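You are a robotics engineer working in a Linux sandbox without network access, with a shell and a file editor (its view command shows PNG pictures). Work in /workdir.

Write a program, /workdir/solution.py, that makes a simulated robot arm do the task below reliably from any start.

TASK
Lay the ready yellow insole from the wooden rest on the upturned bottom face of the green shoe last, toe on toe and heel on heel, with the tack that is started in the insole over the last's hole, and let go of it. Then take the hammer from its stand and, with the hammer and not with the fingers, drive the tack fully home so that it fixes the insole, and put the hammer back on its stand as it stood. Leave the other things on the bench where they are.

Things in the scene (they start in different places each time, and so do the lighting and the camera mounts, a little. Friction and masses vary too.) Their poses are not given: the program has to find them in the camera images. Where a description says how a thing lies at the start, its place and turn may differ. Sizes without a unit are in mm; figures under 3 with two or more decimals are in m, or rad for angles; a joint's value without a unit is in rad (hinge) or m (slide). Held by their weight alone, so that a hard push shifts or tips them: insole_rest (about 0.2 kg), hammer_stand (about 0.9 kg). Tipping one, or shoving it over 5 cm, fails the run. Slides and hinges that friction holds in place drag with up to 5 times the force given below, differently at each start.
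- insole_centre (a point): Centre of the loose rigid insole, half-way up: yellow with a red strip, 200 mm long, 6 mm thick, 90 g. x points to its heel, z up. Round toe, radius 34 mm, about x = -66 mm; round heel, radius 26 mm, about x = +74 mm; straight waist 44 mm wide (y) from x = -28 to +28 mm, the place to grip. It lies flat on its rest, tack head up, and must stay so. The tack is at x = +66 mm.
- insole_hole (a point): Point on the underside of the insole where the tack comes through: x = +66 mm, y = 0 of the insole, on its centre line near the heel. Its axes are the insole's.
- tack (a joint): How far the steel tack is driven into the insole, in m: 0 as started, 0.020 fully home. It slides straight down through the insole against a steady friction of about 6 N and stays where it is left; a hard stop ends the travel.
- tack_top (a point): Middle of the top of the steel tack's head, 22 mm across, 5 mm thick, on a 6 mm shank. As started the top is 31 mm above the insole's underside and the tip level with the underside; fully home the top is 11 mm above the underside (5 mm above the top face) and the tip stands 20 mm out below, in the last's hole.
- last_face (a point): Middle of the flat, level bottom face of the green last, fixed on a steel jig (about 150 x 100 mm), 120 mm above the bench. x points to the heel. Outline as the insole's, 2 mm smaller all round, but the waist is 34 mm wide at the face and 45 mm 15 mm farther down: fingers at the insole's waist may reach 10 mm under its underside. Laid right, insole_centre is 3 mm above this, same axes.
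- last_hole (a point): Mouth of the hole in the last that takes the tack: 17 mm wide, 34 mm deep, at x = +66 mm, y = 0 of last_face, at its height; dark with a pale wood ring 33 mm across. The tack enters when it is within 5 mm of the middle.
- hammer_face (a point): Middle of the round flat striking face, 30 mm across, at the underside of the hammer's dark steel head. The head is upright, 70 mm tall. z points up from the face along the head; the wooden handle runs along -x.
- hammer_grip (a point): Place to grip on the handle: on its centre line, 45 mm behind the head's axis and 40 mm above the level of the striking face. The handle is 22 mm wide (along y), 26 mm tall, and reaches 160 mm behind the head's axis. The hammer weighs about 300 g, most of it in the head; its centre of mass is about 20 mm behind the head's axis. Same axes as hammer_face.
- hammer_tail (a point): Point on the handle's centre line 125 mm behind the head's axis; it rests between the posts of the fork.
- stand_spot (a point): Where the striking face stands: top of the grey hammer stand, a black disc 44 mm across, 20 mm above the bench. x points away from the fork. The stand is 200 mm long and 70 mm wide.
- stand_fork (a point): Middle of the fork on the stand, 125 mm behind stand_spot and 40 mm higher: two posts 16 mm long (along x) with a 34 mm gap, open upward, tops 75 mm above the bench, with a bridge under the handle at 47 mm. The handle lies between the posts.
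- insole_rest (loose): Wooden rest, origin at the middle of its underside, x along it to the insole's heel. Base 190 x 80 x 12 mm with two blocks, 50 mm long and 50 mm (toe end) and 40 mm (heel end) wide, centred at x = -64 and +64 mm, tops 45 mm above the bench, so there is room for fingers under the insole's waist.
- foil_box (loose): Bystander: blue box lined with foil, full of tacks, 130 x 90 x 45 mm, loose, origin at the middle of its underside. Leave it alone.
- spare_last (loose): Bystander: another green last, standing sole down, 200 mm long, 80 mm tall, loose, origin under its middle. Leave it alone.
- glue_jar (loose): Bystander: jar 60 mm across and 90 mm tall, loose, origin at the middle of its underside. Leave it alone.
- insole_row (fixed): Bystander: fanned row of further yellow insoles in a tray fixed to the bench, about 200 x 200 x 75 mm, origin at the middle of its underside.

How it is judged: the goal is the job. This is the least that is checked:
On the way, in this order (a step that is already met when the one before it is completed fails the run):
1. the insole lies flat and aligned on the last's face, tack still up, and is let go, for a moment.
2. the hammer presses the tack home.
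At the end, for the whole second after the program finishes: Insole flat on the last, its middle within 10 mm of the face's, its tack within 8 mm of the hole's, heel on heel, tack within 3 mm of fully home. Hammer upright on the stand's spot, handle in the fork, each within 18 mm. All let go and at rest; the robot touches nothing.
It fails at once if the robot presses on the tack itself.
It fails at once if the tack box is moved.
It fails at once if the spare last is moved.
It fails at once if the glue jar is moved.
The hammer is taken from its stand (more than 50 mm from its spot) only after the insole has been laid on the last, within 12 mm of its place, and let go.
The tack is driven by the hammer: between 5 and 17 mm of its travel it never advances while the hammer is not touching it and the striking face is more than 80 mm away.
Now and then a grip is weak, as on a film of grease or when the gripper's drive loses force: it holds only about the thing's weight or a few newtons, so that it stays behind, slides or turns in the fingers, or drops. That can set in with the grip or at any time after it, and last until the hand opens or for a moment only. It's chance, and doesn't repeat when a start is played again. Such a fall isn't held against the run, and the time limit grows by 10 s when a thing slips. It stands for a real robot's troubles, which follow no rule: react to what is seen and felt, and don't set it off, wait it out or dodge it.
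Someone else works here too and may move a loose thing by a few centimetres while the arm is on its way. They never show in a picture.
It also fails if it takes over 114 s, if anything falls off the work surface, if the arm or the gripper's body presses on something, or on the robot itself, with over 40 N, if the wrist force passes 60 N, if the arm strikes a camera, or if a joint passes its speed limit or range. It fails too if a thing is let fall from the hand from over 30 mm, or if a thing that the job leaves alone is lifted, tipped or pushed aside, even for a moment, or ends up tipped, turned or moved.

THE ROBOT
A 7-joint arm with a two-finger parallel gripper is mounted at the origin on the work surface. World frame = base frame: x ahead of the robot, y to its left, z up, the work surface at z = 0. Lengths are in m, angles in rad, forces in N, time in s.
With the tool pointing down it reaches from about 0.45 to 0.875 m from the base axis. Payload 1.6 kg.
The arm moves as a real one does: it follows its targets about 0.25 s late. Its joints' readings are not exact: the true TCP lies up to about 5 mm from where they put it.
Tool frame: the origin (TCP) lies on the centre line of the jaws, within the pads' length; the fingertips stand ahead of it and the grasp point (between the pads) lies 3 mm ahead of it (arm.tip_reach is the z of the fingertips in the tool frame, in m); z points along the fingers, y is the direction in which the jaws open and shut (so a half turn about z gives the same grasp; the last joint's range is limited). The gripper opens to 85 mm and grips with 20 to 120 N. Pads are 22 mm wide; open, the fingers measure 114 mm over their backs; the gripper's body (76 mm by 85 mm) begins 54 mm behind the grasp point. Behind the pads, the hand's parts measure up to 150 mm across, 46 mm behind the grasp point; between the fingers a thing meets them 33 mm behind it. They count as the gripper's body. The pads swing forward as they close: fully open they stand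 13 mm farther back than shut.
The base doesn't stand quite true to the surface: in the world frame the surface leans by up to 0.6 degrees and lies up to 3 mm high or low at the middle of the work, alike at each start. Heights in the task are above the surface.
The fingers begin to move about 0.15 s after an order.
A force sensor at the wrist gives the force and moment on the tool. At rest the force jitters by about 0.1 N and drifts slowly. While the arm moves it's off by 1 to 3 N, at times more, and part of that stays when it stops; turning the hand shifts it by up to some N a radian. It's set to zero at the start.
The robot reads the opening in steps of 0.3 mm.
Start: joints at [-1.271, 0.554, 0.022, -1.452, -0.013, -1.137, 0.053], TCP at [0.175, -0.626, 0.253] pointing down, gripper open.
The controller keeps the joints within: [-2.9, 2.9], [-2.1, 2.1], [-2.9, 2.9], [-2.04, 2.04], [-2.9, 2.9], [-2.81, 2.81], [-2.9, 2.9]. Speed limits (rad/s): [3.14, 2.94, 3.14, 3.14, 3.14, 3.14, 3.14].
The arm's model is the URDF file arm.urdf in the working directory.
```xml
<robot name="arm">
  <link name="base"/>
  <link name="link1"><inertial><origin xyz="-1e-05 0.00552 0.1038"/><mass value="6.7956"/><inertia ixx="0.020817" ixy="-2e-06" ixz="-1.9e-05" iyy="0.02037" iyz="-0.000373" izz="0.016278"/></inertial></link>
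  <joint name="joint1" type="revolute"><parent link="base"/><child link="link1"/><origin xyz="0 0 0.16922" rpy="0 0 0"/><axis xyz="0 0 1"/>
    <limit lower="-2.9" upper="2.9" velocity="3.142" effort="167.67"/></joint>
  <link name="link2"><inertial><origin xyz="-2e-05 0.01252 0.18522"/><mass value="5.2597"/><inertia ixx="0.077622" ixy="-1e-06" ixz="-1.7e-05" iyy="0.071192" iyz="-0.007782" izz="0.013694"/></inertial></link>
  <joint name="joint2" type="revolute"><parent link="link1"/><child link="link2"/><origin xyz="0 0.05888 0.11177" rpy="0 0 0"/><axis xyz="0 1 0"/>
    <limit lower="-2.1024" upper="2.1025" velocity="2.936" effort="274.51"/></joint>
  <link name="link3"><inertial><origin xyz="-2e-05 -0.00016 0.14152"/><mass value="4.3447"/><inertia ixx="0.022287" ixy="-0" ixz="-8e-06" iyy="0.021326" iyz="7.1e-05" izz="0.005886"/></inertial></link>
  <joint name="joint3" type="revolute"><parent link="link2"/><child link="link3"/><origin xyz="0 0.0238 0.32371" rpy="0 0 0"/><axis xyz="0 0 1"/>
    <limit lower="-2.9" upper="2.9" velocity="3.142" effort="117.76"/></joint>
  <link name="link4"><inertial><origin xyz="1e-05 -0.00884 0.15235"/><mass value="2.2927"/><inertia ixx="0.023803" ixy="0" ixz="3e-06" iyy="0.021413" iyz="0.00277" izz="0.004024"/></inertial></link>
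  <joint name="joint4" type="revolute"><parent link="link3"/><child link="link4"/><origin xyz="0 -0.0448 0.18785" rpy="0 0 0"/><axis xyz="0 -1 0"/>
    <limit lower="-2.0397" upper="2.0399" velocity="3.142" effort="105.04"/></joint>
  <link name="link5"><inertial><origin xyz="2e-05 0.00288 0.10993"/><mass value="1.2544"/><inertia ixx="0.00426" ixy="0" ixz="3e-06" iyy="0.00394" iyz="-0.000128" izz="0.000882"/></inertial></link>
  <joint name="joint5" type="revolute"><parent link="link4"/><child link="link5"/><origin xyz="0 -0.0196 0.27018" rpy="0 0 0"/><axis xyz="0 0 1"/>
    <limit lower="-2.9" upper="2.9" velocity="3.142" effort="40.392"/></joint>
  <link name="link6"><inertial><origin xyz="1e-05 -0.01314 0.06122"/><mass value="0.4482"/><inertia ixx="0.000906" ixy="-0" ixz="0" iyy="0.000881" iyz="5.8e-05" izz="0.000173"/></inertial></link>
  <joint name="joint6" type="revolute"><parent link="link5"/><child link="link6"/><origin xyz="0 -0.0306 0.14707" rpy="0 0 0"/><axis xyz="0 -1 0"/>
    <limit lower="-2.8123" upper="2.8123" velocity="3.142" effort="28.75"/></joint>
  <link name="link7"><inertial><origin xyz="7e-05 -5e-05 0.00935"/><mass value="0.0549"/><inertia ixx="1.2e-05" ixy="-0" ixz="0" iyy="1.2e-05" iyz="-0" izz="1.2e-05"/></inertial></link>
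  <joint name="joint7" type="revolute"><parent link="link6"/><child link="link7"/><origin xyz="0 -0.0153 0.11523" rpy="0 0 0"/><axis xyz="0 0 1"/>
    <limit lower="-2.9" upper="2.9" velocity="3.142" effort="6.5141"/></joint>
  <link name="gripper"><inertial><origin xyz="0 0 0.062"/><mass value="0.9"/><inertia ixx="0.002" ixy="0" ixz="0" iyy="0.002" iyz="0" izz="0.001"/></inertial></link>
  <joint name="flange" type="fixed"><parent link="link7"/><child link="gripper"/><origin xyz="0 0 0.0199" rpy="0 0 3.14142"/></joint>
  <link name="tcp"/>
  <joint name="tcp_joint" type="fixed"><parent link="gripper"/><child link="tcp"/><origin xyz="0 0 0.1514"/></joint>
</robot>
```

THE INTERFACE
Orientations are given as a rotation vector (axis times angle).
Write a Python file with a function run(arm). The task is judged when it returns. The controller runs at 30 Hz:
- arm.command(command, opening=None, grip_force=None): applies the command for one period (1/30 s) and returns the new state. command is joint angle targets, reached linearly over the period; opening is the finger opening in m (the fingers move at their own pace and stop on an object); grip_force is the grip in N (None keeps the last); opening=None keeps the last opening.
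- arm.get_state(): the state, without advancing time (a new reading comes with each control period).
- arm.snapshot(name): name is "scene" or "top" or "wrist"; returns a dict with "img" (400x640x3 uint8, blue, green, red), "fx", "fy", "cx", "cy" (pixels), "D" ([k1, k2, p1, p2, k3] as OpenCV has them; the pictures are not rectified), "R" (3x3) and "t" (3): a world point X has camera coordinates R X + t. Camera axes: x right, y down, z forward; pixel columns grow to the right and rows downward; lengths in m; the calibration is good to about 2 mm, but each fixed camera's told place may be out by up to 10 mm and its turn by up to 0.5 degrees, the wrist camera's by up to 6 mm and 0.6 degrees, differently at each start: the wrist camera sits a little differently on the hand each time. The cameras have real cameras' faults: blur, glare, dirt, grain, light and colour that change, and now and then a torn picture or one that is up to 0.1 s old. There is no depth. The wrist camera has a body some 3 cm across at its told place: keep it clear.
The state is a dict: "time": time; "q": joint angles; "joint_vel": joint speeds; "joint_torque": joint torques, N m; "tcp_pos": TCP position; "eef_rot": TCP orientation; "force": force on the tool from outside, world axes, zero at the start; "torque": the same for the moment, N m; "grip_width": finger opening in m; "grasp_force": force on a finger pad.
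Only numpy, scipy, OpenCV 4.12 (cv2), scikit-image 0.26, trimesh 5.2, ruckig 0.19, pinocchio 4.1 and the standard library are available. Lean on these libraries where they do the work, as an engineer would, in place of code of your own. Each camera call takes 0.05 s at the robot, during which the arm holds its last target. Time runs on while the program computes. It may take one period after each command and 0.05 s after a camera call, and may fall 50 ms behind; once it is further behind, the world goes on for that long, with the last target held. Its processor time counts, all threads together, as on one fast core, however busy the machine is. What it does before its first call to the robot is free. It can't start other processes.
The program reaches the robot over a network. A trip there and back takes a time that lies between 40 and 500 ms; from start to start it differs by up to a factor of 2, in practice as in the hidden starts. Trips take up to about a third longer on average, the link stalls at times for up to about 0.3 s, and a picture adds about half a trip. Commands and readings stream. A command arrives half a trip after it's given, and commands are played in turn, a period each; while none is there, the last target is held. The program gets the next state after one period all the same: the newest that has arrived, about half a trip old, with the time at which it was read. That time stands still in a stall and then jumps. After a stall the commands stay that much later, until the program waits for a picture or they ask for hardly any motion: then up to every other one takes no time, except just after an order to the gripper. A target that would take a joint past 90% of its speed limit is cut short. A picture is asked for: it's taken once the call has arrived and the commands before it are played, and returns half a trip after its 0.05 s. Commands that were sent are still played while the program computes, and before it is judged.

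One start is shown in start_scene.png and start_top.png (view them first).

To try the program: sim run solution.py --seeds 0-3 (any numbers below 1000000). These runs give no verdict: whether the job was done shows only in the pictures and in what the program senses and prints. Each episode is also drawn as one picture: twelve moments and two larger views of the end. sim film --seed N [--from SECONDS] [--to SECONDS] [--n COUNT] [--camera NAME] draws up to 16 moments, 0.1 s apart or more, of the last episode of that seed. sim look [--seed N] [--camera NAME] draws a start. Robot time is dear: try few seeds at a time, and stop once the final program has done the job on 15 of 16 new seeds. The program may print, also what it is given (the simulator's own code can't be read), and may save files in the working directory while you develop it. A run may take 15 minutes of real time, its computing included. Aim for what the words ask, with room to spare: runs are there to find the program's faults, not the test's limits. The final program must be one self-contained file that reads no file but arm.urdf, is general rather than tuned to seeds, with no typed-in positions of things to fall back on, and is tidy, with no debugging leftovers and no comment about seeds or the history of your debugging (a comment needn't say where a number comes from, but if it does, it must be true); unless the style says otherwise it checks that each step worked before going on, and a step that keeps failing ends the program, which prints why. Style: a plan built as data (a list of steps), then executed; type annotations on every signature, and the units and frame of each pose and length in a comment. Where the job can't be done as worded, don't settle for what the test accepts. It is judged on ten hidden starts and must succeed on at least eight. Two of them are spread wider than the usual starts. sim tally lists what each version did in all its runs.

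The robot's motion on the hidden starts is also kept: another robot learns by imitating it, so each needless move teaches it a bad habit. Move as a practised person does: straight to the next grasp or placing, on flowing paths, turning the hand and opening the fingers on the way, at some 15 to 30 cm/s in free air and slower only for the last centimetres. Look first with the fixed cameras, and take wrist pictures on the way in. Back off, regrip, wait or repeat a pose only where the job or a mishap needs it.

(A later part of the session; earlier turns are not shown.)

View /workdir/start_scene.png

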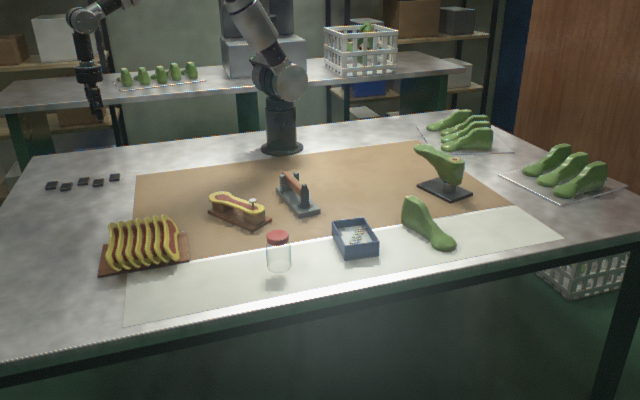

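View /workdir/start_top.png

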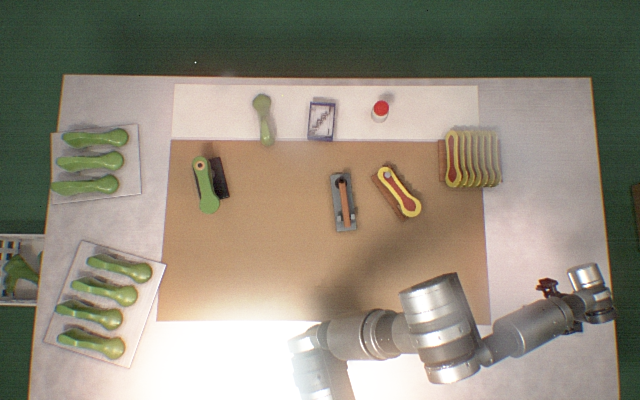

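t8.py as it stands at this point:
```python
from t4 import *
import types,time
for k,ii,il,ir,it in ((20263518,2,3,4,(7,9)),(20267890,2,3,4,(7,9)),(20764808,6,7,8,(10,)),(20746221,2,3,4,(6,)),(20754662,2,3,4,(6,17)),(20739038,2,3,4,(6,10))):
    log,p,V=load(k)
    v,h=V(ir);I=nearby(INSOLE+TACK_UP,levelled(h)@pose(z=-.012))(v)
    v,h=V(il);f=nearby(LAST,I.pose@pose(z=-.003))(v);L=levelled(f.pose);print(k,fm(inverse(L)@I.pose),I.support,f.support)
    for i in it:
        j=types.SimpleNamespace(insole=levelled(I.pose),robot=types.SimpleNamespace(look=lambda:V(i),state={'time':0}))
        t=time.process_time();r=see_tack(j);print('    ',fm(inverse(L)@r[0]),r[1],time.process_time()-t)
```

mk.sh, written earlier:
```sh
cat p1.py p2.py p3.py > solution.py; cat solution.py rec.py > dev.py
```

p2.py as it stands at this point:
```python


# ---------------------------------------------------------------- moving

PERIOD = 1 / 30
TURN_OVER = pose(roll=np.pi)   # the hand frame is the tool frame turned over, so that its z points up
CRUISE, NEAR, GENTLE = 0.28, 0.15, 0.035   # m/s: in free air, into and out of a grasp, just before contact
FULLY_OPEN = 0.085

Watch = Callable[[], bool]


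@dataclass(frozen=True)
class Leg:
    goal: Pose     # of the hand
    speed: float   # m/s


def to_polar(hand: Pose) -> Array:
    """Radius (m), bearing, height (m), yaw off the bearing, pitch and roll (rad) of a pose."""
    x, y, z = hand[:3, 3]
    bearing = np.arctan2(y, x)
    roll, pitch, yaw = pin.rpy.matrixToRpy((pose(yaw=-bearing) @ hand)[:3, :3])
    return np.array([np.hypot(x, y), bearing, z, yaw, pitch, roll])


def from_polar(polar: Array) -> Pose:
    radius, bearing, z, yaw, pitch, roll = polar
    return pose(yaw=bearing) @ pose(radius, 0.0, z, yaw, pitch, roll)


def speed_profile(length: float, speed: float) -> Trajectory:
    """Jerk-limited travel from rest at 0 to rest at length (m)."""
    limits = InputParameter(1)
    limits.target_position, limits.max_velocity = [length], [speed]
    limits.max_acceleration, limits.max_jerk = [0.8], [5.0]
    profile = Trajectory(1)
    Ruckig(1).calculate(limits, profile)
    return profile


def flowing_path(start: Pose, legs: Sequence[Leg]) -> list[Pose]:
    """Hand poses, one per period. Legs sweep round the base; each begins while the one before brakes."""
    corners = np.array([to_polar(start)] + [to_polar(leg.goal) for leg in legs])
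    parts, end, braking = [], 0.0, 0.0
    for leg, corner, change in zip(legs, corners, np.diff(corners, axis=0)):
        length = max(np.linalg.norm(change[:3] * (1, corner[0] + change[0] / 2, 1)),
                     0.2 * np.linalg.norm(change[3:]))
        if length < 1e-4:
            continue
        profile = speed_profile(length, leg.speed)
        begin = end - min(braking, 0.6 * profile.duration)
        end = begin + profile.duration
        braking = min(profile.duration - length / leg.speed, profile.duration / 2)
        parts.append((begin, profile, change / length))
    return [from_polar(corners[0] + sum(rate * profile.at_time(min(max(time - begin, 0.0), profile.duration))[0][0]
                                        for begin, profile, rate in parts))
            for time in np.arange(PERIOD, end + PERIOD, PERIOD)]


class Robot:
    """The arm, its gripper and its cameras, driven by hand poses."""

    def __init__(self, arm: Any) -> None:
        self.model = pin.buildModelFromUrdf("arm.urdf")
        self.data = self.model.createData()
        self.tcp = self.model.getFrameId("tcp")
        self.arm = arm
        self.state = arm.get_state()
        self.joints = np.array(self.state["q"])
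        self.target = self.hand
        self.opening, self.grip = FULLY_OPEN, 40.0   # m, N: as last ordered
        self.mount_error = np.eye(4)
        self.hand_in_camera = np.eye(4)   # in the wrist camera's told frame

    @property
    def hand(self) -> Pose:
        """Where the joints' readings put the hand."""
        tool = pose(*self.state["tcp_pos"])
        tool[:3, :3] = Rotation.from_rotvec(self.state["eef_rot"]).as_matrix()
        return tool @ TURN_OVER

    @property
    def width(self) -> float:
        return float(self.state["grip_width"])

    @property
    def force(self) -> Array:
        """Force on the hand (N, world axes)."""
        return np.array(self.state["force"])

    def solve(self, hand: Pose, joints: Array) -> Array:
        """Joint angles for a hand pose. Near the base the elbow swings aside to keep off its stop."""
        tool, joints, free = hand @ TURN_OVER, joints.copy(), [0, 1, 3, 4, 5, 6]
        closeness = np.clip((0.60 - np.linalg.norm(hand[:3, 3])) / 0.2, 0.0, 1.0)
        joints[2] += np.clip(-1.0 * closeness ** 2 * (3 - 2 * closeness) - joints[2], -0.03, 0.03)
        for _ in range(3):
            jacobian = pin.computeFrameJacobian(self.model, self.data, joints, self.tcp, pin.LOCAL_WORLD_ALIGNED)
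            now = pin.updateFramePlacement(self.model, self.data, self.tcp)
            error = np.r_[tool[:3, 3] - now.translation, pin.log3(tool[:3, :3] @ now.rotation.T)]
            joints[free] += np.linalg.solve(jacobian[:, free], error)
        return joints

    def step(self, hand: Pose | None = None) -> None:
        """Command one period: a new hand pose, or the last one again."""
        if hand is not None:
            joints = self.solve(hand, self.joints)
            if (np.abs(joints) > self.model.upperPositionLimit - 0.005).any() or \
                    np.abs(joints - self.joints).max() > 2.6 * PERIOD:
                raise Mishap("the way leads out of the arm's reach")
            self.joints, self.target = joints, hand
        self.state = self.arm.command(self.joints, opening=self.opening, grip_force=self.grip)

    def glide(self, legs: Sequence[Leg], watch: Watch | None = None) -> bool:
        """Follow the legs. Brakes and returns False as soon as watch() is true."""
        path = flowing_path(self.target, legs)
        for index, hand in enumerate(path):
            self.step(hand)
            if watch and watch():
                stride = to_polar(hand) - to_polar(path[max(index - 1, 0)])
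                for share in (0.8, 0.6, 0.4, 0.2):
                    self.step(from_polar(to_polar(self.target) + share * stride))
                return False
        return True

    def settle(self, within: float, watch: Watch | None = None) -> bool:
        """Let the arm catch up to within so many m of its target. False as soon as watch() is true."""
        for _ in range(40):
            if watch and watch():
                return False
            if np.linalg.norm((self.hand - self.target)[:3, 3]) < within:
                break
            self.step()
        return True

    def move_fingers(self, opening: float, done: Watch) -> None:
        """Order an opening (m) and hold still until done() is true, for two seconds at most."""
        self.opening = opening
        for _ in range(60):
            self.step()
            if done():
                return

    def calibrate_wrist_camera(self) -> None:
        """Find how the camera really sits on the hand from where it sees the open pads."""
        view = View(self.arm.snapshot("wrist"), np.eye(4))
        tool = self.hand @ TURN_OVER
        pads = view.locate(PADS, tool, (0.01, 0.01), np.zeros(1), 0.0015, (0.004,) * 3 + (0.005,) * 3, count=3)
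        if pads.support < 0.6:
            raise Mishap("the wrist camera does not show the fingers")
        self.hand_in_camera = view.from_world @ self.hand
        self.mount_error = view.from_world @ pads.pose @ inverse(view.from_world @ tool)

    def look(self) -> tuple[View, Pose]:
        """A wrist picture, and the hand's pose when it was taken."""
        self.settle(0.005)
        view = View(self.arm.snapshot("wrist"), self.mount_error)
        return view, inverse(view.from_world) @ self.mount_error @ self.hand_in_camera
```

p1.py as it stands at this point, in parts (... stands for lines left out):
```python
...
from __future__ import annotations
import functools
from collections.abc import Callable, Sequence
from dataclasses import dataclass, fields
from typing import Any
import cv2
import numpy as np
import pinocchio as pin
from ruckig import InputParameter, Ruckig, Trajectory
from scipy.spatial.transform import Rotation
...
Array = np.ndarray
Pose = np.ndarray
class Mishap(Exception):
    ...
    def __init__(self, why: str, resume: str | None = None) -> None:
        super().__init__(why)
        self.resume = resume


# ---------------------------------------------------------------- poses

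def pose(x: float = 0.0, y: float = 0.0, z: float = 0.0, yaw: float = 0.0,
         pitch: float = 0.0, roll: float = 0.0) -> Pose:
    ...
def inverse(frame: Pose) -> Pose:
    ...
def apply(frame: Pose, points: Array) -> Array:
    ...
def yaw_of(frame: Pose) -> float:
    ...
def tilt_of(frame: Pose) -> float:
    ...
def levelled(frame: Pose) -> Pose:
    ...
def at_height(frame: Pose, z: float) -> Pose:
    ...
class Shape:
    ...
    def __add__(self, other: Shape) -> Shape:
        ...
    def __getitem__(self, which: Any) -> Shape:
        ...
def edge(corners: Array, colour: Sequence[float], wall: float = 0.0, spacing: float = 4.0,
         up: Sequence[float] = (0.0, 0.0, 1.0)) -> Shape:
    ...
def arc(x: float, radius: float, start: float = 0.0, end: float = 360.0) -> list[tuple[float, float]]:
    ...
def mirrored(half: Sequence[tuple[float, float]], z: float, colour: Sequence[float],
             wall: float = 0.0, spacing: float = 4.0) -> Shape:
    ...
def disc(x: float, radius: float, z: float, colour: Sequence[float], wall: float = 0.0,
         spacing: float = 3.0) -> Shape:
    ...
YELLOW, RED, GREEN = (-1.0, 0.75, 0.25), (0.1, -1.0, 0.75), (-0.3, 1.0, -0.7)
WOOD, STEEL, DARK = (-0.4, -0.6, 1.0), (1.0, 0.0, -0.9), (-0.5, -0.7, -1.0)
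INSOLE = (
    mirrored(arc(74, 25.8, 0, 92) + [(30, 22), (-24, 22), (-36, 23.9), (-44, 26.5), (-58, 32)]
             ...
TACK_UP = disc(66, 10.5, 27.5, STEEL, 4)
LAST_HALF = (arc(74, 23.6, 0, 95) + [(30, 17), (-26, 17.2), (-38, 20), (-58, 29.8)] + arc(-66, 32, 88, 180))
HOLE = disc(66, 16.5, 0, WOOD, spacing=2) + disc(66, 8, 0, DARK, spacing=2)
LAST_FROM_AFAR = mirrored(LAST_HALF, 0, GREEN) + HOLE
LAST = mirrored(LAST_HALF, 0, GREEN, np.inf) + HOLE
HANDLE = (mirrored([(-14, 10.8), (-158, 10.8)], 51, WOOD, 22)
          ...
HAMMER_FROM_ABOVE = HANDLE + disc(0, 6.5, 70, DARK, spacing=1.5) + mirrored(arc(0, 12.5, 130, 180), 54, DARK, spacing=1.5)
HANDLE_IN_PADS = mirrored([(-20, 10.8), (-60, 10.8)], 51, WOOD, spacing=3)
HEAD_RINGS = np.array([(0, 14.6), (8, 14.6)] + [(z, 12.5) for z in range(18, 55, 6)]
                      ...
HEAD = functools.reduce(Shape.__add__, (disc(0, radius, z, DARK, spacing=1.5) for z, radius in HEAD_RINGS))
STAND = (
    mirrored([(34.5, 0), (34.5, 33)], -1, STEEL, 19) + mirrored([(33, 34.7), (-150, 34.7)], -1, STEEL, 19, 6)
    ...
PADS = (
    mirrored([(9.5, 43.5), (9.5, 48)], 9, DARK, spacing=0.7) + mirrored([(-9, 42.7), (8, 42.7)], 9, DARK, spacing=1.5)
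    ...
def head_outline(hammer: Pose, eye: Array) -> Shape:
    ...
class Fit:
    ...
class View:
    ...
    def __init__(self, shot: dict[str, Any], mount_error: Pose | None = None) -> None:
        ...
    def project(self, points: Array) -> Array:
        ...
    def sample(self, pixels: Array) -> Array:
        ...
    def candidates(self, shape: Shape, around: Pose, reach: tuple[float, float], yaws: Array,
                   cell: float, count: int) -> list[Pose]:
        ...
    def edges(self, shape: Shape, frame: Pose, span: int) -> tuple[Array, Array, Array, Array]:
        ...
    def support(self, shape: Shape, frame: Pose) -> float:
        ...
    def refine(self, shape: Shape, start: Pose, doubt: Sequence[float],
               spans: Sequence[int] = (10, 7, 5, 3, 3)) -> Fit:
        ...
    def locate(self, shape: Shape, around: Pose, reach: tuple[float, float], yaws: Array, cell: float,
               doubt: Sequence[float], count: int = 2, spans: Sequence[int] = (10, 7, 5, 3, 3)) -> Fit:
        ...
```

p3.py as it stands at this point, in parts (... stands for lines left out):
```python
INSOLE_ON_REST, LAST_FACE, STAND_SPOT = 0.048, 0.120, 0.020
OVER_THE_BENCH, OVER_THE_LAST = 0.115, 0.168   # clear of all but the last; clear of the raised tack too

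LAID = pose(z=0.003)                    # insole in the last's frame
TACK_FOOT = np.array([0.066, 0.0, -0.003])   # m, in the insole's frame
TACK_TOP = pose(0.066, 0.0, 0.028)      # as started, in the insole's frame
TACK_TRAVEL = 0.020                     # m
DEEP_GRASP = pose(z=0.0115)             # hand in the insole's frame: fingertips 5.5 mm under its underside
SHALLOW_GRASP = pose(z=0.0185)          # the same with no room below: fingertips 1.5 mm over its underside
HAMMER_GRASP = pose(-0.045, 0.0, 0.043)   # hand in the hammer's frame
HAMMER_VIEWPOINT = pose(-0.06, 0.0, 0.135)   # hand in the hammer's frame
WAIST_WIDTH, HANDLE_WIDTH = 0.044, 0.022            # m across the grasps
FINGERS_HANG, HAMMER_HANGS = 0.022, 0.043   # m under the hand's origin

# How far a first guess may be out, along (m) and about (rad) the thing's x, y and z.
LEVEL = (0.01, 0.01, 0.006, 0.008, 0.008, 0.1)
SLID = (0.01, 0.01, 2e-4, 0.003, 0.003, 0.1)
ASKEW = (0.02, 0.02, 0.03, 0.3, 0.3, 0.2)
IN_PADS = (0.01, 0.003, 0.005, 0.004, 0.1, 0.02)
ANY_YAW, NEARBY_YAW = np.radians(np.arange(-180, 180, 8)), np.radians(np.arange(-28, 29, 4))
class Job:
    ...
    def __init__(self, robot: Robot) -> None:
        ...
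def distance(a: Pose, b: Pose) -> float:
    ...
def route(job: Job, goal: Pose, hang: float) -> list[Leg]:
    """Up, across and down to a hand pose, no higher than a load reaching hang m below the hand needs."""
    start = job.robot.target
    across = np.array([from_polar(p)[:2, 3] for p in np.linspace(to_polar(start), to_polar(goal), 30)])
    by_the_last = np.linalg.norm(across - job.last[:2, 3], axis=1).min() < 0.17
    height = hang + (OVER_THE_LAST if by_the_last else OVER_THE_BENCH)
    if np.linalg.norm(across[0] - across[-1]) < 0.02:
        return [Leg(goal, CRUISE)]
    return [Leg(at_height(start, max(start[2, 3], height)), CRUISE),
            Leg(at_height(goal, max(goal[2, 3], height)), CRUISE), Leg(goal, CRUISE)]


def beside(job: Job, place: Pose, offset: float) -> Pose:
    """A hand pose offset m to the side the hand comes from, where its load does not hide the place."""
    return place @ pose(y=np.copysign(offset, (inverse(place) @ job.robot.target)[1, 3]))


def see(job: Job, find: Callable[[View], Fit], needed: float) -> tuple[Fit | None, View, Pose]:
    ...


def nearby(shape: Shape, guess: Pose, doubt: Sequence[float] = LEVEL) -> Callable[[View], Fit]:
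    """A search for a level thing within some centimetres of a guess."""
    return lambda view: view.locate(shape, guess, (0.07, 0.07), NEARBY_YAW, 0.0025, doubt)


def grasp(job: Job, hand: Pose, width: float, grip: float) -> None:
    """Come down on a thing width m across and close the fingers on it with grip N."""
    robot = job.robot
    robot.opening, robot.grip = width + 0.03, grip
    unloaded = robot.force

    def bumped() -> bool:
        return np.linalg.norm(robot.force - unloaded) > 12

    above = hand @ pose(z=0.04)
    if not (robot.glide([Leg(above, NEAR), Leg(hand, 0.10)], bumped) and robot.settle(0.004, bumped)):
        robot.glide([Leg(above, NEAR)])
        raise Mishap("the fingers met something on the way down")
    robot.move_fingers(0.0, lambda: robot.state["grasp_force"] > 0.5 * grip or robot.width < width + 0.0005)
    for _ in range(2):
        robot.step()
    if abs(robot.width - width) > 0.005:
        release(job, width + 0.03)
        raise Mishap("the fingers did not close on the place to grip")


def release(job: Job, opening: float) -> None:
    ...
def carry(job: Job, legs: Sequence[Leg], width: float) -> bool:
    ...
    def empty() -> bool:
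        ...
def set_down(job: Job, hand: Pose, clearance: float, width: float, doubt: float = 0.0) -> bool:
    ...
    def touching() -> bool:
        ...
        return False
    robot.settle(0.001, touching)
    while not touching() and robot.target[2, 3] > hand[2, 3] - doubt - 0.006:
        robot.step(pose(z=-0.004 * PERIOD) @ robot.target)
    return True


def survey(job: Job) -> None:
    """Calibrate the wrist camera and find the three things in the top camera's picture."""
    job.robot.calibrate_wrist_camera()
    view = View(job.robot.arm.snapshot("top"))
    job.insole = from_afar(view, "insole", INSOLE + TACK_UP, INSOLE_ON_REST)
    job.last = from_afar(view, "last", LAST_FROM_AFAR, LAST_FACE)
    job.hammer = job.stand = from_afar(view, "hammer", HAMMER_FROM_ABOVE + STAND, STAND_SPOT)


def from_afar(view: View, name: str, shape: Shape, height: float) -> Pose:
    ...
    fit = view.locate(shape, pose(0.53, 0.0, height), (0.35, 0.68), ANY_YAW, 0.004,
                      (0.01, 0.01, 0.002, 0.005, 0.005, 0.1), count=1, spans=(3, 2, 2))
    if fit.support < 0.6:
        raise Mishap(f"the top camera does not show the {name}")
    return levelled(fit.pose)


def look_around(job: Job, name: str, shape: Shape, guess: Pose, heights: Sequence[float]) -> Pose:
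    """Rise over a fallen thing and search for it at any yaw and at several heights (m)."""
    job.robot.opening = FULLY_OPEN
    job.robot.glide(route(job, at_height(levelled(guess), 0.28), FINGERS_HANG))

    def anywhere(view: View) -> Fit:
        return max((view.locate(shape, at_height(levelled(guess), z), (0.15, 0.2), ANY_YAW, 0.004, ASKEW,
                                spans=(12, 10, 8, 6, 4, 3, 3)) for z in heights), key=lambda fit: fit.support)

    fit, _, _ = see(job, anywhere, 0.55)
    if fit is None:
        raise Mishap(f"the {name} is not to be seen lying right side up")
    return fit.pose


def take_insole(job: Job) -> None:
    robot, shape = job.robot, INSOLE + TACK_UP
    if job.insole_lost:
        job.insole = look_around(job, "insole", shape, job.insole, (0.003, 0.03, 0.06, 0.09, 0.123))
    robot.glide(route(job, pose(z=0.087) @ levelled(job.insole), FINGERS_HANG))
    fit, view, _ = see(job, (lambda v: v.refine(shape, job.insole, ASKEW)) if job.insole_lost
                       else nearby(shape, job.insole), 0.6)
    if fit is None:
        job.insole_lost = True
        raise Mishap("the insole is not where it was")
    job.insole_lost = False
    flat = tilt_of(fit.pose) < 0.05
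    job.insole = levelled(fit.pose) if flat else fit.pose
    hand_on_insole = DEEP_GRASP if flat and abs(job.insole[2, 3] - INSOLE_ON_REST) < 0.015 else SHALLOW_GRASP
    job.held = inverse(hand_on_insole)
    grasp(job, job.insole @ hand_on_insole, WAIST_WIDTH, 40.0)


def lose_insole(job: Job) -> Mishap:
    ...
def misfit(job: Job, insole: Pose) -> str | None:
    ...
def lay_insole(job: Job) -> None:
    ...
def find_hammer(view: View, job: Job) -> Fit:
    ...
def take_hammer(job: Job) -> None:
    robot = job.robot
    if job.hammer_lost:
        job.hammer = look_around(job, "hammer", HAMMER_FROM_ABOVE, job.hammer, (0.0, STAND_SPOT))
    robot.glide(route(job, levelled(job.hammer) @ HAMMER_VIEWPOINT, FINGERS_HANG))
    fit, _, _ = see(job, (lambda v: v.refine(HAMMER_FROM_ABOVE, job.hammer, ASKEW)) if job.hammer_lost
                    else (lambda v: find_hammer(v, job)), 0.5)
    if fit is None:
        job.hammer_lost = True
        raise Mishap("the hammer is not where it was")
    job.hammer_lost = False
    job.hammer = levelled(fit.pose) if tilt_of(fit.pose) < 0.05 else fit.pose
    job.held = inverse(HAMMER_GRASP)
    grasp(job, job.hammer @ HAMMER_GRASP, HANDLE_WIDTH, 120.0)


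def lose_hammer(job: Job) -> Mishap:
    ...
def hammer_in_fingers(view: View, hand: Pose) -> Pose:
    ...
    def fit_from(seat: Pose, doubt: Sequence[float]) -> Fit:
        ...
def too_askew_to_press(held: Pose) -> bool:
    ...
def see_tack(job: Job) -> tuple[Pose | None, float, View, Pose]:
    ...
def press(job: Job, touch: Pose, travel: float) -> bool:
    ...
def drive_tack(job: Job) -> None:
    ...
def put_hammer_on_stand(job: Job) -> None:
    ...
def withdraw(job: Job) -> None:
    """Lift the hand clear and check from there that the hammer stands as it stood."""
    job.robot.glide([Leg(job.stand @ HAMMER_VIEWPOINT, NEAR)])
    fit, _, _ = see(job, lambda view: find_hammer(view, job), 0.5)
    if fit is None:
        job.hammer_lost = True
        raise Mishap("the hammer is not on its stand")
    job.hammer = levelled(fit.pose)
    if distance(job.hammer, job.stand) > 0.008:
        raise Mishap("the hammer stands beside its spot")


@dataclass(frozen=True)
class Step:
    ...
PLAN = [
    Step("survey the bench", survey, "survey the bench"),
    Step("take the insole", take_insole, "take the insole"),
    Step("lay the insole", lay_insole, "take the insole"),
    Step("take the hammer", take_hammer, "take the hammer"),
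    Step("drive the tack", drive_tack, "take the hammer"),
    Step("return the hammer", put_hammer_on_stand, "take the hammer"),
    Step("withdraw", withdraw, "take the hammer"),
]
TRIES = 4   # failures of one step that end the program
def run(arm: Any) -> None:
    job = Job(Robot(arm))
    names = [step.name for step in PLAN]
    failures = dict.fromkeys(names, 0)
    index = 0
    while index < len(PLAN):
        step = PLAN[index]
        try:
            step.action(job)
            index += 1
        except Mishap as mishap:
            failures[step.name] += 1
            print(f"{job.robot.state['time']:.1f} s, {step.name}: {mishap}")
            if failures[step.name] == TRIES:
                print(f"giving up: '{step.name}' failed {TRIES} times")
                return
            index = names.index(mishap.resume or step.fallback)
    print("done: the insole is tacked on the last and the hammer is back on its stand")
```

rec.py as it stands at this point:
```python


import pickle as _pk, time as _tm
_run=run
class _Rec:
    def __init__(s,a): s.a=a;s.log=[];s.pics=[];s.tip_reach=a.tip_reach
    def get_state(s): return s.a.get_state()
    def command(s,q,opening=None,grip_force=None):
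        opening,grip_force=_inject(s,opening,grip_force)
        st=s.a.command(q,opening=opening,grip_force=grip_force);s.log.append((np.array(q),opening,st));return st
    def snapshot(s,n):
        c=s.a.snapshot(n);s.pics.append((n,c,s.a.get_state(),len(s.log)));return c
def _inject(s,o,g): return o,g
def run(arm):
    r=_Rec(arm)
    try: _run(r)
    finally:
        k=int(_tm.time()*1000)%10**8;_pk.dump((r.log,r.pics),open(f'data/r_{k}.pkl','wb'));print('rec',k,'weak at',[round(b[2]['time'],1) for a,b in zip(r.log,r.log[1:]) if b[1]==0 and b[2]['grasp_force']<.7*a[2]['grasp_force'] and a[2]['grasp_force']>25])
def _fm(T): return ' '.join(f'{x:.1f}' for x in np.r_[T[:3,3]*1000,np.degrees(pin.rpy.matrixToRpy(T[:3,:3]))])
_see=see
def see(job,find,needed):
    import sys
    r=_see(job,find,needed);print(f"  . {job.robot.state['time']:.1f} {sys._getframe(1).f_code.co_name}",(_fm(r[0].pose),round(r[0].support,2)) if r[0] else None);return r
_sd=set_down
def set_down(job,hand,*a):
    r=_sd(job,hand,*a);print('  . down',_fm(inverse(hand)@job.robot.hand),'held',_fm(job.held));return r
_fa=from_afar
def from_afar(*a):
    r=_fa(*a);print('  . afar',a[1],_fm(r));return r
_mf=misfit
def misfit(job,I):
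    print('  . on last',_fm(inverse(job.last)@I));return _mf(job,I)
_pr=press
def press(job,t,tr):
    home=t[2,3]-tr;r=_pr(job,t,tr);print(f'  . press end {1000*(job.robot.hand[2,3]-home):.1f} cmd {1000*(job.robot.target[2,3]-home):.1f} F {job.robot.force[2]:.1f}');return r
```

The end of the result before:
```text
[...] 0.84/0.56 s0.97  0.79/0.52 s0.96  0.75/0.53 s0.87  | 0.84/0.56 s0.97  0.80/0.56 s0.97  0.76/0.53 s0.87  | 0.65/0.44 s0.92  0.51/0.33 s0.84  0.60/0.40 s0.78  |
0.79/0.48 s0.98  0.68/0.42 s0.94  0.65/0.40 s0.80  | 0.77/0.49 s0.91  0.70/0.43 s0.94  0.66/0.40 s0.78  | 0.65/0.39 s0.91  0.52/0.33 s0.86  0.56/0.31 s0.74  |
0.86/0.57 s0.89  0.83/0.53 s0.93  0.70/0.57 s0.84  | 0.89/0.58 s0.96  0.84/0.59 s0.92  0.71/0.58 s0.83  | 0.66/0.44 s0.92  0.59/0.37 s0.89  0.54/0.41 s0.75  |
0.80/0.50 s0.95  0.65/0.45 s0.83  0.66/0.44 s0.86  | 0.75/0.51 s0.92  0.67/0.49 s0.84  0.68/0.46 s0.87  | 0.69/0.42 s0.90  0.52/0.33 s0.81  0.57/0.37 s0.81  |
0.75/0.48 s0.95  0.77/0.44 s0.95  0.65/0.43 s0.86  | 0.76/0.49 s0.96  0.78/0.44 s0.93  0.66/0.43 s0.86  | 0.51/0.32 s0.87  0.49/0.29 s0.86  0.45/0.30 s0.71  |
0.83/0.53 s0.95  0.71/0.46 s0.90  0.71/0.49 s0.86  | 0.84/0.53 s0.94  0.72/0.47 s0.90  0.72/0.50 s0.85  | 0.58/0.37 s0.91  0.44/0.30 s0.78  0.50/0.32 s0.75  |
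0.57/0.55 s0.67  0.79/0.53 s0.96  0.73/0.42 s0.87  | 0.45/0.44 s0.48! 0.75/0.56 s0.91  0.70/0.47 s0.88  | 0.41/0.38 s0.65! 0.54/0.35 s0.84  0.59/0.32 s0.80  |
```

```bash
cd /workdir; cat > t10.py <<'E'
exec(open('t9.py').read().split('rng=')[0])
import dataclasses
fs=sorted(glob.glob('data/p_*'));C=[pickle.load(open(f,'rb'))['top'] for f in fs]
v=S.View(C[11]);T=S.from_afar(v,'i',S.INSOLE+S.TACK_UP,.048)
print(v.sample(v.project(S.apply(T,np.array([[[0,y,.003] for y in np.arange(-.045,.046,.005)]])))).round())
base=S.INSOLE+S.TACK_UP
for Y,R in (((-1,.75,.25),(.1,-1,.75)),((-.6,1,0),(.1,-1,.75)),((-.6,1,-.3),(0,-1,.6)),((-.3,1,-.3),(0,-1,.6)),((-.3,1,0),(0,-1,.5)),((-.5,1,-.5),(.3,-1,.7))):
    col=base.colour.copy();col[base.colour[:,0]<-.5]=np.array(Y)/np.linalg.norm(Y);col[base.colour[:,1]<-.5]=np.array(R)/np.linalg.norm(R);sh=dataclasses.replace(base,colour=col);out=[]
    for i,g in ((0,1),(3,1),(6,1),(8,1),(7,1.3),(11,1),(11,1.15),(11,1.3)):
        v=S.View(dict(C[i],img=(C[i]['img']*g+(g>1)*20.).clip(0,255).astype('u1')));S.SC.clear();c=v.candidates(sh,S.pose(.53,0,.048),(.35,.68),S.ANY_YAW,.004,2)
        out.append(f"{S.SC[0]:.2f}/{S.SC[1]:.2f} y{c[0][1,3]:.2f} s{v.refine(sh,c[0],(0.01,0.01,0.002,0.005,0.005,0.1),(3,2,2)).support:.2f}")
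    print(Y,R,*out,sep='  ')
E
python t10.py
```

```text
[[[222. 245. 253.]
  [218. 243. 253.]
  [208. 237. 251.]
  [190. 224. 247.]
  [183. 226. 248.]
  [202. 246. 253.]
  [221. 255. 255.]
  [221. 250. 254.]
  [194. 221. 250.]
  [180. 201. 250.]
  [178. 203. 250.]
  [195. 231. 252.]
  [218. 253. 255.]
  [223. 252. 253.]
  [187. 214. 226.]
  [145. 170. 200.]
  [151. 180. 216.]
  [167. 203. 238.]
  [175. 213. 241.]]]
(-1, 0.75, 0.25)  (0.1, -1, 0.75)  0.84/0.57 y-0.21 s0.95  0.76/0.56 y0.32 s0.94  0.79/0.48 y0.08 s0.98  0.80/0.50 y0.20 s0.95  0.86/0.53 y0.23 s0.97  0.57/0.55 y-0.18 s0.67  0.45/0.44 y0.65 s0.47  0.42/0.40 y-0.16 s0.38
(-0.6, 1, 0)  (0.1, -1, 0.75)  0.86/0.57 y-0.21 s0.95  0.77/0.56 y0.32 s0.97  0.81/0.47 y0.08 s0.97  0.82/0.49 y0.20 s0.97  0.90/0.54 y0.23 s0.96  0.75/0.55 y-0.17 s0.94  0.43/0.43 y-0.01 s0.57  0.43/0.37 y-0.01 s0.58
(-0.6, 1, -0.3)  (0, -1, 0.6)  0.85/0.56 y-0.21 s0.97  0.76/0.54 y0.32 s0.97  0.79/0.48 y0.08 s0.98  0.81/0.47 y0.20 s0.97  0.89/0.55 y0.23 s0.95  0.71/0.57 y-0.17 s0.95  0.43/0.41 y-0.43 s0.53  0.38/0.36 y-0.01 s0.53
(-0.3, 1, -0.3)  (0, -1, 0.6)  0.85/0.53 y-0.21 s0.96  0.76/0.51 y0.32 s0.97  0.81/0.44 y0.08 s0.98  0.82/0.45 y0.20 s0.97  0.89/0.54 y0.23 s0.97  0.77/0.51 y-0.17 s0.92  0.45/0.37 y-0.43 s0.42  0.40/0.39 y-0.44 s0.45
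(-0.3, 1, 0)  (0, -1, 0.5)  0.86/0.52 y-0.21 s0.97  0.77/0.54 y0.32 s0.95  0.84/0.44 y0.08 s0.98  0.84/0.45 y0.20 s0.96  0.90/0.52 y0.23 s0.94  0.77/0.48 y-0.17 s0.93  0.45/0.37 y-0.43 s0.43  0.41/0.38 y-0.44 s0.46
(-0.5, 1, -0.5)  (0.3, -1, 0.7)  0.86/0.57 y-0.21 s0.98  0.74/0.53 y0.32 s0.99  0.77/0.45 y0.08 s0.99  0.79/0.46 y0.20 s0.98  0.89/0.57 y0.23 s0.96  0.77/0.60 y-0.17 s0.98  0.46/0.46 y0.65 s0.54  0.39/0.35 y-0.01 s0.53
```

```bash
cd /workdir; sed -i 's/^YELLOW, RED, GREEN = .*/YELLOW, RED, GREEN = (-0.5, 1.0, -0.2), (0.0, -1.0, 0.55), (-0.3, 1.0, -0.7)/' p1.py; sh mk.sh; python t8.py | grep -v see_tack; cat > t11.py <<'E'
exec(open('t9.py').read().split('rng=')[0])
for f in sorted(glob.glob('data/p_*')):
    d=pickle.load(open(f,'rb'));out=[]
    for sh,z in ((S.INSOLE+S.TACK_UP,.048),(S.LAST_FROM_AFAR,.12),(S.HAMMER_FROM_ABOVE+S.STAND,.02)):
        ref=S.from_afar(S.View(d['top']),'',sh,z);v=S.View(d['scene']);S.SC.clear()
        c=v.candidates(sh,S.pose(.53,0,z),(.35,.68),S.ANY_YAW,.004,2);F=v.refine(sh,c[0],(0.01,0.01,0.002,0.005,0.005,0.1),(3,2,2))
        out.append(f"{S.SC[0]:.2f}/{S.SC[1]:.2f} s{F.support:.2f} d{1000*S.distance(F.pose,ref):4.0f} a{np.degrees(S.yaw_of(F.pose)-S.yaw_of(ref)):4.0f} |")
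    print(*out)
E
python t11.py
```

```text
20263518 [ 0.3  0.3  3.7  0.2  0.2 -0.2] 0.896551724137931 0.8309859154929577
     [-0.7  0.4  3.6  0.   0.  -0.2] 0.001486574494020787 0.018664167000000065
     [-0.7  0.4  3.6  0.   0.  -0.1] 0.019849853206175216 0.0206059380000001
20267890 [0.5 0.4 3.6 0.2 0.4 0. ] 0.8352941176470589 0.7986111111111112
     [-0.2 -0.   3.5  0.  -0.  -0.1] 0.0005924437057932275 0.022298377999999897
     [-0.2  0.   3.5  0.  -0.  -0. ] 0.019919974319317316 0.021984009000000082
20764808 [ 1.   0.5  3.5  0.3  0.2 -0.1] 0.9069767441860465 0.8689655172413793
     [ 0.4  0.6  3.4  0.   0.  -0.2] 0.001619079900152337 0.02000237799999982
20746221 [ 0.1 -0.4  3.5  0.2  0.4  0.4] 0.8406593406593407 0.8405797101449275
     [-0.9 -0.7  3.5  0.   0.   0.1] 0.0012053449299347097 0.021385347999999915
20754662 [ 0.4 -0.4  4.2  0.3  0.4  0.3] 0.8457142857142858 0.8285714285714286
     [ 0.2 -0.6  4.2  0.   0.   0.3] 0.0005195848422800409 0.019097128000000074
     [ 0.2 -0.7  4.2  0.   0.   0.3] 0.00045509491859035966 0.02005212700000003
20739038 [ 0.9  0.2  4.1  0.3  0.4 -0. ] 0.8928571428571429 0.8333333333333334
     [ 0.6  0.1  4.1  0.  -0.   0.1] 0.0002493936422747478 0.020854267999999898
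     [ 1.  -0.   4.1  0.   0.  -0.2] 0.02019358647244157 0.020300527000000068
0.85/0.40 s0.96 d  35 a   0 | 0.50/0.48 s0.82 d  30 a  -1 | 0.58/0.37 s0.70 d  31 a   0 |
0.88/0.37 s0.97 d  15 a  -0 | 0.72/0.53 s0.87 d   8 a  -1 | 0.61/0.41 s0.70 d   8 a  -0 |
0.82/0.39 s0.96 d  28 a  -0 | 0.80/0.64 s0.85 d   8 a   0 | 0.59/0.48 s0.74 d   7 a   1 |
0.64/0.36 s0.93 d  58 a  -0 | 0.54/0.41 s0.74 d  38 a   2 | 0.49/0.35 s0.73 d  31 a   1 |
0.73/0.37 s0.98 d   6 a   0 | 0.58/0.46 s0.80 d   8 a   1 | 0.48/0.38 s0.76 d   9 a   1 |
0.71/0.40 s0.99 d  34 a   0 | 0.65/0.52 s0.83 d  15 a   1 | 0.52/0.36 s0.66 d  10 a   1 |
0.74/0.36 s0.94 d   3 a  -0 | 0.54/0.44 s0.85 d  14 a   2 | 0.46/0.30 s0.67 d   3 a  -0 |
0.64/0.40 s0.91 d  32 a  -0 | 0.72/0.61 s0.81 d  16 a   1 | 0.60/0.45 s0.72 d  14 a  -0 |
0.77/0.36 s0.97 d  24 a  -0 | 0.76/0.57 s0.93 d   4 a   1 | 0.64/0.38 s0.77 d  16 a   1 |
0.65/0.37 s0.91 d  27 a   1 | 0.72/0.54 s0.91 d  35 a  -0 | 0.58/0.37 s0.70 d  28 a  -1 |
0.73/0.40 s0.99 d  11 a  -0 | 0.69/0.53 s0.83 d  18 a   2 | 0.65/0.40 s0.72 d  13 a   0 |
0.79/0.36 s0.94 d  11 a  -0 | 0.72/0.58 s0.87 d  11 a   0 | 0.64/0.40 s0.77 d   8 a   0 |
```

```bash
cd /workdir; python - <<'E'
def rep(a,b):
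    global s
    assert a in s,a
    s=s.replace(a,b)
s=open('p2.py').read()
rep('raise Mishap("the way leads out of the arm\'s reach")','raise OutOfReach("the way leads out of the arm\'s reach")')
rep("pads.support < 0.6","pads.support < 0.5")
open('p2.py','w').write(s)
s=open('p1.py').read()
rep('''        self.resume = resume
''','''        self.resume = resume


class OutOfReach(Exception):
    """The arm cannot follow a path; trying again would not help."""
''')
open('p1.py','w').write(s)
s=open('p3.py').read()
a=s.index('def survey');b=s.index('def look_around')
s=s[:a]+'''def from_afar(view: View, shape: Shape, height: float) -> Fit:
    """Search the whole bench in front of the robot for a level thing at a known height (m)."""
    return view.locate(shape, pose(0.53, 0.0, height), (0.35, 0.68), ANY_YAW, 0.004,
                       (0.01, 0.01, 0.002, 0.005, 0.005, 0.1), count=1, spans=(3, 2, 2))


def survey(job: Job) -> None:
    """Calibrate the wrist camera; find the things with the top camera or, failing that, the scene camera."""
    job.robot.calibrate_wrist_camera()
    wanted = {"insole": (INSOLE + TACK_UP, INSOLE_ON_REST), "last": (LAST_FROM_AFAR, LAST_FACE),
              "hammer": (HAMMER_FROM_ABOVE + STAND, STAND_SPOT)}
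    found = dict.fromkeys(wanted, Fit(np.eye(4), 0.0))
    for camera in ("top", "scene"):
        if doubtful := [name for name, fit in found.items() if fit.support < 0.75]:
            view = View(job.robot.arm.snapshot(camera))
            for name in doubtful:
                found[name] = max(found[name], from_afar(view, *wanted[name]), key=lambda fit: fit.support)
    for name, fit in found.items():
        if fit.support < 0.6:
            raise Mishap(f"the fixed cameras do not show the {name}")
    job.insole, job.last, job.hammer = (levelled(fit.pose) for fit in found.values())
    job.stand = job.hammer


'''+s[b:]
rep('''    if np.linalg.norm(across[0] - across[-1]) < 0.02:
        return [Leg(goal, CRUISE)]
''','''    if np.linalg.norm(across[0] - across[-1]) < 0.03:
        height = 0.0
''')
rep("max(start[2, 3], height)), CRUISE),","max(start[2, 3], height or goal[2, 3])), CRUISE),") if False else None
rep("        height = 0.0\n","        height = goal[2, 3]\n")
rep("def grasp(job: Job, hand: Pose, width: float, grip: float) -> None:\n    \"\"\"Come down on a thing width m across and close the fingers on it with grip N.\"\"\"",
    "def grasp(job: Job, hand: Pose, width: float, grip: float, speed: float) -> None:\n    \"\"\"Come down at speed m/s on a thing width m across and close the fingers on it with grip N.\"\"\"")
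rep("[Leg(above, NEAR), Leg(hand, 0.10)]","[Leg(above, max(speed, NEAR / 2)), Leg(hand, speed)]")
rep('''    robot.glide(route(job, pose(z=0.087) @ levelled(job.insole), FINGERS_HANG))
    fit, view, _ =''','''    robot.glide(route(job, over(job, pose(z=0.087) @ levelled(job.insole)), FINGERS_HANG))
    fit, _, _ =''')
rep('''    hand_on_insole = DEEP_GRASP if flat and abs(job.insole[2, 3] - INSOLE_ON_REST) < 0.015 else SHALLOW_GRASP
''','''    on_its_rest = flat and abs(job.insole[2, 3] - INSOLE_ON_REST) < 0.015
    hand_on_insole, speed = (DEEP_GRASP, NEAR) if on_its_rest else (SHALLOW_GRASP, GENTLE)
''')
rep("WAIST_WIDTH, 40.0)","WAIST_WIDTH, 40.0, speed)")
rep("HANDLE_WIDTH, 120.0)","HANDLE_WIDTH, 120.0,\n          NEAR if distance(job.hammer, job.stand) < 0.02 else GENTLE)")
rep("route(job, levelled(job.hammer) @ HAMMER_VIEWPOINT, FINGERS_HANG)","route(job, over(job, levelled(job.hammer) @ HAMMER_VIEWPOINT), FINGERS_HANG)")
rep("def beside(",'''def over(job: Job, hand: Pose) -> Pose:
    """A pose to look down from, raised if need be to keep the fingers off the things around it."""
    on_last = inverse(job.last) @ hand
    by_the_last = np.hypot(max(abs(on_last[0, 3]) - 0.07, 0.0), on_last[1, 3]) < 0.10
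    return at_height(hand, max(hand[2, 3], FINGERS_HANG + (OVER_THE_LAST if by_the_last else OVER_THE_BENCH)))


def beside(''')
rep("pose(z=0.0185)          # the same with no room below: fingertips 1.5 mm over","pose(z=0.0175)          # the same with no room below: fingertips just over")
rep('''        raise Mishap("the hammer stands beside its spot")
''','''        raise Mishap("the hammer stands beside its spot")
    if not job.tack_home:
        raise Mishap("the tack is still up")
''')
rep('''            index = names.index(mishap.resume or step.fallback)
''','''            index = names.index(mishap.resume or step.fallback)
        except OutOfReach as reason:
            print(f"giving up in '{step.name}': {reason}")
            return
''')
rep('''    if fit is None:
        job.insole_lost = True
        raise Mishap("the insole is not where it was")''','''    if fit is None:
        job.insole_lost = True
        raise Mishap("the insole is not where it was")''')
open('p3.py','w').write(s)
s=open('rec.py').read()
rep("print('  . afar',a[1],_fm(r))","print('  . afar',_fm(r.pose),round(r.support,2))")
open('rec.py','w').write(s)
E
sh mk.sh
cat > inj1.py <<'E'
import random
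_st={'n':0,'done':0,'at':None}
def _inject(s,o,g):
    if o==0 and g==40 and not _st['done']:
        _st['n']+=1
        if _st['at'] is None: _st['at']=random.SystemRandom().choice([42,52,62]);print('inject at',_st['at'])
        if _st['n']>=_st['at']:
            if _st['n']>_st['at']+5:_st['done']=1
            return .052,g
    return o,g
E
cat dev.py inj1.py > dev1.py; sim run dev1.py --seeds 11-13
```

```text
seed 11: ran (43.07 s, 0.62 s of it while the program computed)
  peaks (forces smoothed over 0.04 s; joint_speed as a share of its limit): {'wrist_N': 21.72, 'joint_speed': 0.31}
  printed:
      . afar 533.4 -173.9 48.1 -0.0 0.0 3.4 0.77
      . afar 616.6 -11.1 120.2 0.0 -0.0 -21.3 0.97
      . afar 577.5 232.2 20.0 0.0 0.1 -11.7 0.86
      . 3.9 take_insole ('547.1 -174.7 48.9 -0.0 -0.0 2.1', 0.9)
    inject at 42
    7.7 s, lay the insole: the insole slipped from the fingers
      . 9.1 look_around ('555.2 -170.1 48.5 -0.9 0.3 -9.6', 0.95)
      . 11.1 take_insole ('556.1 -168.9 49.1 0.1 -0.0 -9.5', 0.94)
    14.2 s, lay the insole: the insole slipped from the fingers
      . 15.2 take_insole ('554.9 -168.5 49.2 0.1 -0.0 -9.3', 0.93)
      . 19.1 lay_insole ('628.9 -13.3 120.5 -0.0 0.2 -21.4', 0.87)
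      . down 0.1 -0.0 1.4 0.0 -0.0 0.0 held 0.2 -0.0 -12.5 0.1 -0.1 -0.0
      . 21.6 lay_insole ('629.5 -13.2 124.7 -0.1 0.1 -21.3', 0.82)
      . on last 0.5 0.3 4.2 -0.1 0.1 0.1
      . 24.3 take_hammer ('593.2 230.1 22.6 0.0 -0.1 -11.3', 0.91)
      . 28.9 see_tack ('629.2 -14.1 124.8 -0.0 -0.0 -21.2', 0.5)
      . on last 0.6 -0.7 4.2 -0.0 -0.0 0.2
      . press end -1.8 cmd -6.8 F 16.1
      . 35.0 see_tack ('629.2 -14.1 124.7 -0.0 0.0 -21.3', 0.55)
    tack seen 19.8 mm in, stop felt
      . 37.1 put_hammer_on_stand ('591.1 229.2 22.5 -0.0 -0.0 -12.7', 0.75)
      . down 0.2 0.1 0.7 0.0 -0.0 -0.0 held 45.0 0.0 -43.0 0.0 -0.0 0.0
      . 41.3 withdraw ('591.4 228.6 23.9 0.0 -0.2 -12.6', 0.76)
    done: the insole is tacked on the last and the hammer is back on its stand
    rec 21140462 weak at [7.3, 13.5]
seed 12: ran (42.78 s, 0.57 s of it while the program computed)
  peaks (forces smoothed over 0.04 s; joint_speed as a share of its limit): {'wrist_N': 26.11, 'joint_speed': 0.26}
  printed:
      . afar 540.2 248.0 48.0 0.0 0.0 -29.3 0.97
      . afar 475.1 -183.0 120.0 -0.0 0.0 -15.1 0.97
      . afar 643.6 73.1 19.9 0.1 0.1 14.4 0.9
      . 6.0 take_insole ('538.7 238.6 52.9 0.2 0.1 -28.8', 0.94)
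    inject at 52
    10.1 s, lay the insole: the insole slipped from the fingers
      . 11.5 look_around ('542.9 140.3 5.0 1.5 0.2 -6.1', 0.95)
      . 13.5 take_insole ('544.0 139.4 7.9 0.6 -0.6 -6.2', 0.94)
      . 19.4 lay_insole ('474.8 -192.4 119.0 0.1 0.1 -15.1', 0.84)
      . down 0.1 0.4 1.9 0.0 0.0 0.0 held 0.1 -0.1 -18.7 -0.0 0.4 -0.2
      . 21.8 lay_insole ('474.9 -192.2 124.0 0.1 0.2 -15.0', 0.82)
      . on last 0.1 0.3 4.9 0.1 0.2 0.1
      . 24.5 take_hammer ('645.9 62.6 21.3 -0.0 -0.2 13.8', 0.84)
      . 29.1 see_tack ('474.6 -192.1 124.0 -0.0 -0.0 -14.8', 0.54)
      . on last -0.2 0.2 4.9 -0.0 -0.0 0.2
      . press end -1.9 cmd -4.8 F 12.0
      . 34.7 see_tack ('474.7 -192.2 124.0 -0.0 -0.0 -14.9', 0.53)
    tack seen 19.5 mm in, stop felt
      . 36.7 put_hammer_on_stand ('641.6 64.6 21.3 0.0 -0.0 13.6', 0.86)
      . down 0.1 -0.2 0.5 -0.0 -0.0 -0.0 held 45.0 0.0 -43.0 0.0 -0.0 0.0
      . 41.0 withdraw ('641.8 64.3 22.3 0.0 -0.1 13.5', 0.79)
    done: the insole is tacked on the last and the hammer is back on its stand
    rec 21135691 weak at [9.6]
seed 13: ran (42.56 s, 0.56 s of it while the program computed)
  peaks (forces smoothed over 0.04 s; joint_speed as a share of its limit): {'wrist_N': 21.82, 'joint_speed': 0.2}
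  printed:
      . afar 546.5 292.4 47.9 0.0 -0.0 -14.9 0.97
      . afar 625.4 -187.5 120.3 -0.0 -0.0 -12.1 0.91
      . afar 635.5 -49.6 20.2 -0.0 -0.0 9.6 0.86
      . 6.2 take_insole ('536.8 281.9 53.0 0.2 -0.2 -14.6', 0.94)
    inject at 52
    10.5 s, lay the insole: the insole slipped from the fingers
      . 12.0 look_around ('584.8 164.6 6.0 0.4 -0.2 -24.0', 0.98)
      . 14.0 take_insole ('585.2 165.4 6.9 0.2 -0.2 -24.0', 0.96)
      . 20.2 lay_insole ('614.4 -196.6 120.1 0.0 -0.0 -11.2', 0.84)
      . down -0.1 -0.2 1.0 -0.0 0.0 -0.0 held -0.5 -0.0 -18.0 0.0 0.6 -0.0
      . 23.1 lay_insole ('614.6 -196.8 123.6 0.2 -0.2 -11.2', 0.88)
      . on last 0.2 -0.2 3.6 0.2 -0.2 0.0
      . 25.7 take_hammer ('623.8 -58.3 22.3 -0.0 -0.0 9.4', 0.61)
      . 29.9 see_tack ('615.2 -197.4 123.6 0.0 -0.0 -11.1', 0.68)
      . on last 0.9 -0.6 3.6 0.0 -0.0 0.1
      . press end 0.2 cmd -5.2 F 16.5
      . 35.9 see_tack ('615.6 -197.6 123.7 0.0 -0.0 -11.3', 0.69)
    tack seen 20.0 mm in, stop felt
      . down 0.2 -0.0 0.5 -0.0 -0.0 0.0 held 45.0 0.0 -43.0 0.0 -0.0 0.0
      . 40.7 withdraw ('625.5 -60.6 21.5 0.0 -0.0 10.5', 0.67)
    done: the insole is tacked on the last and the hammer is back on its stand
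    rec 21135986 weak at [10.1]
seed 11 drawn, picture: /workdir/pics/film_26_11.png
seed 12 drawn, picture: /workdir/pics/film_26_12.png
seed 13 drawn, picture: /workdir/pics/film_26_13.png
3 run
```

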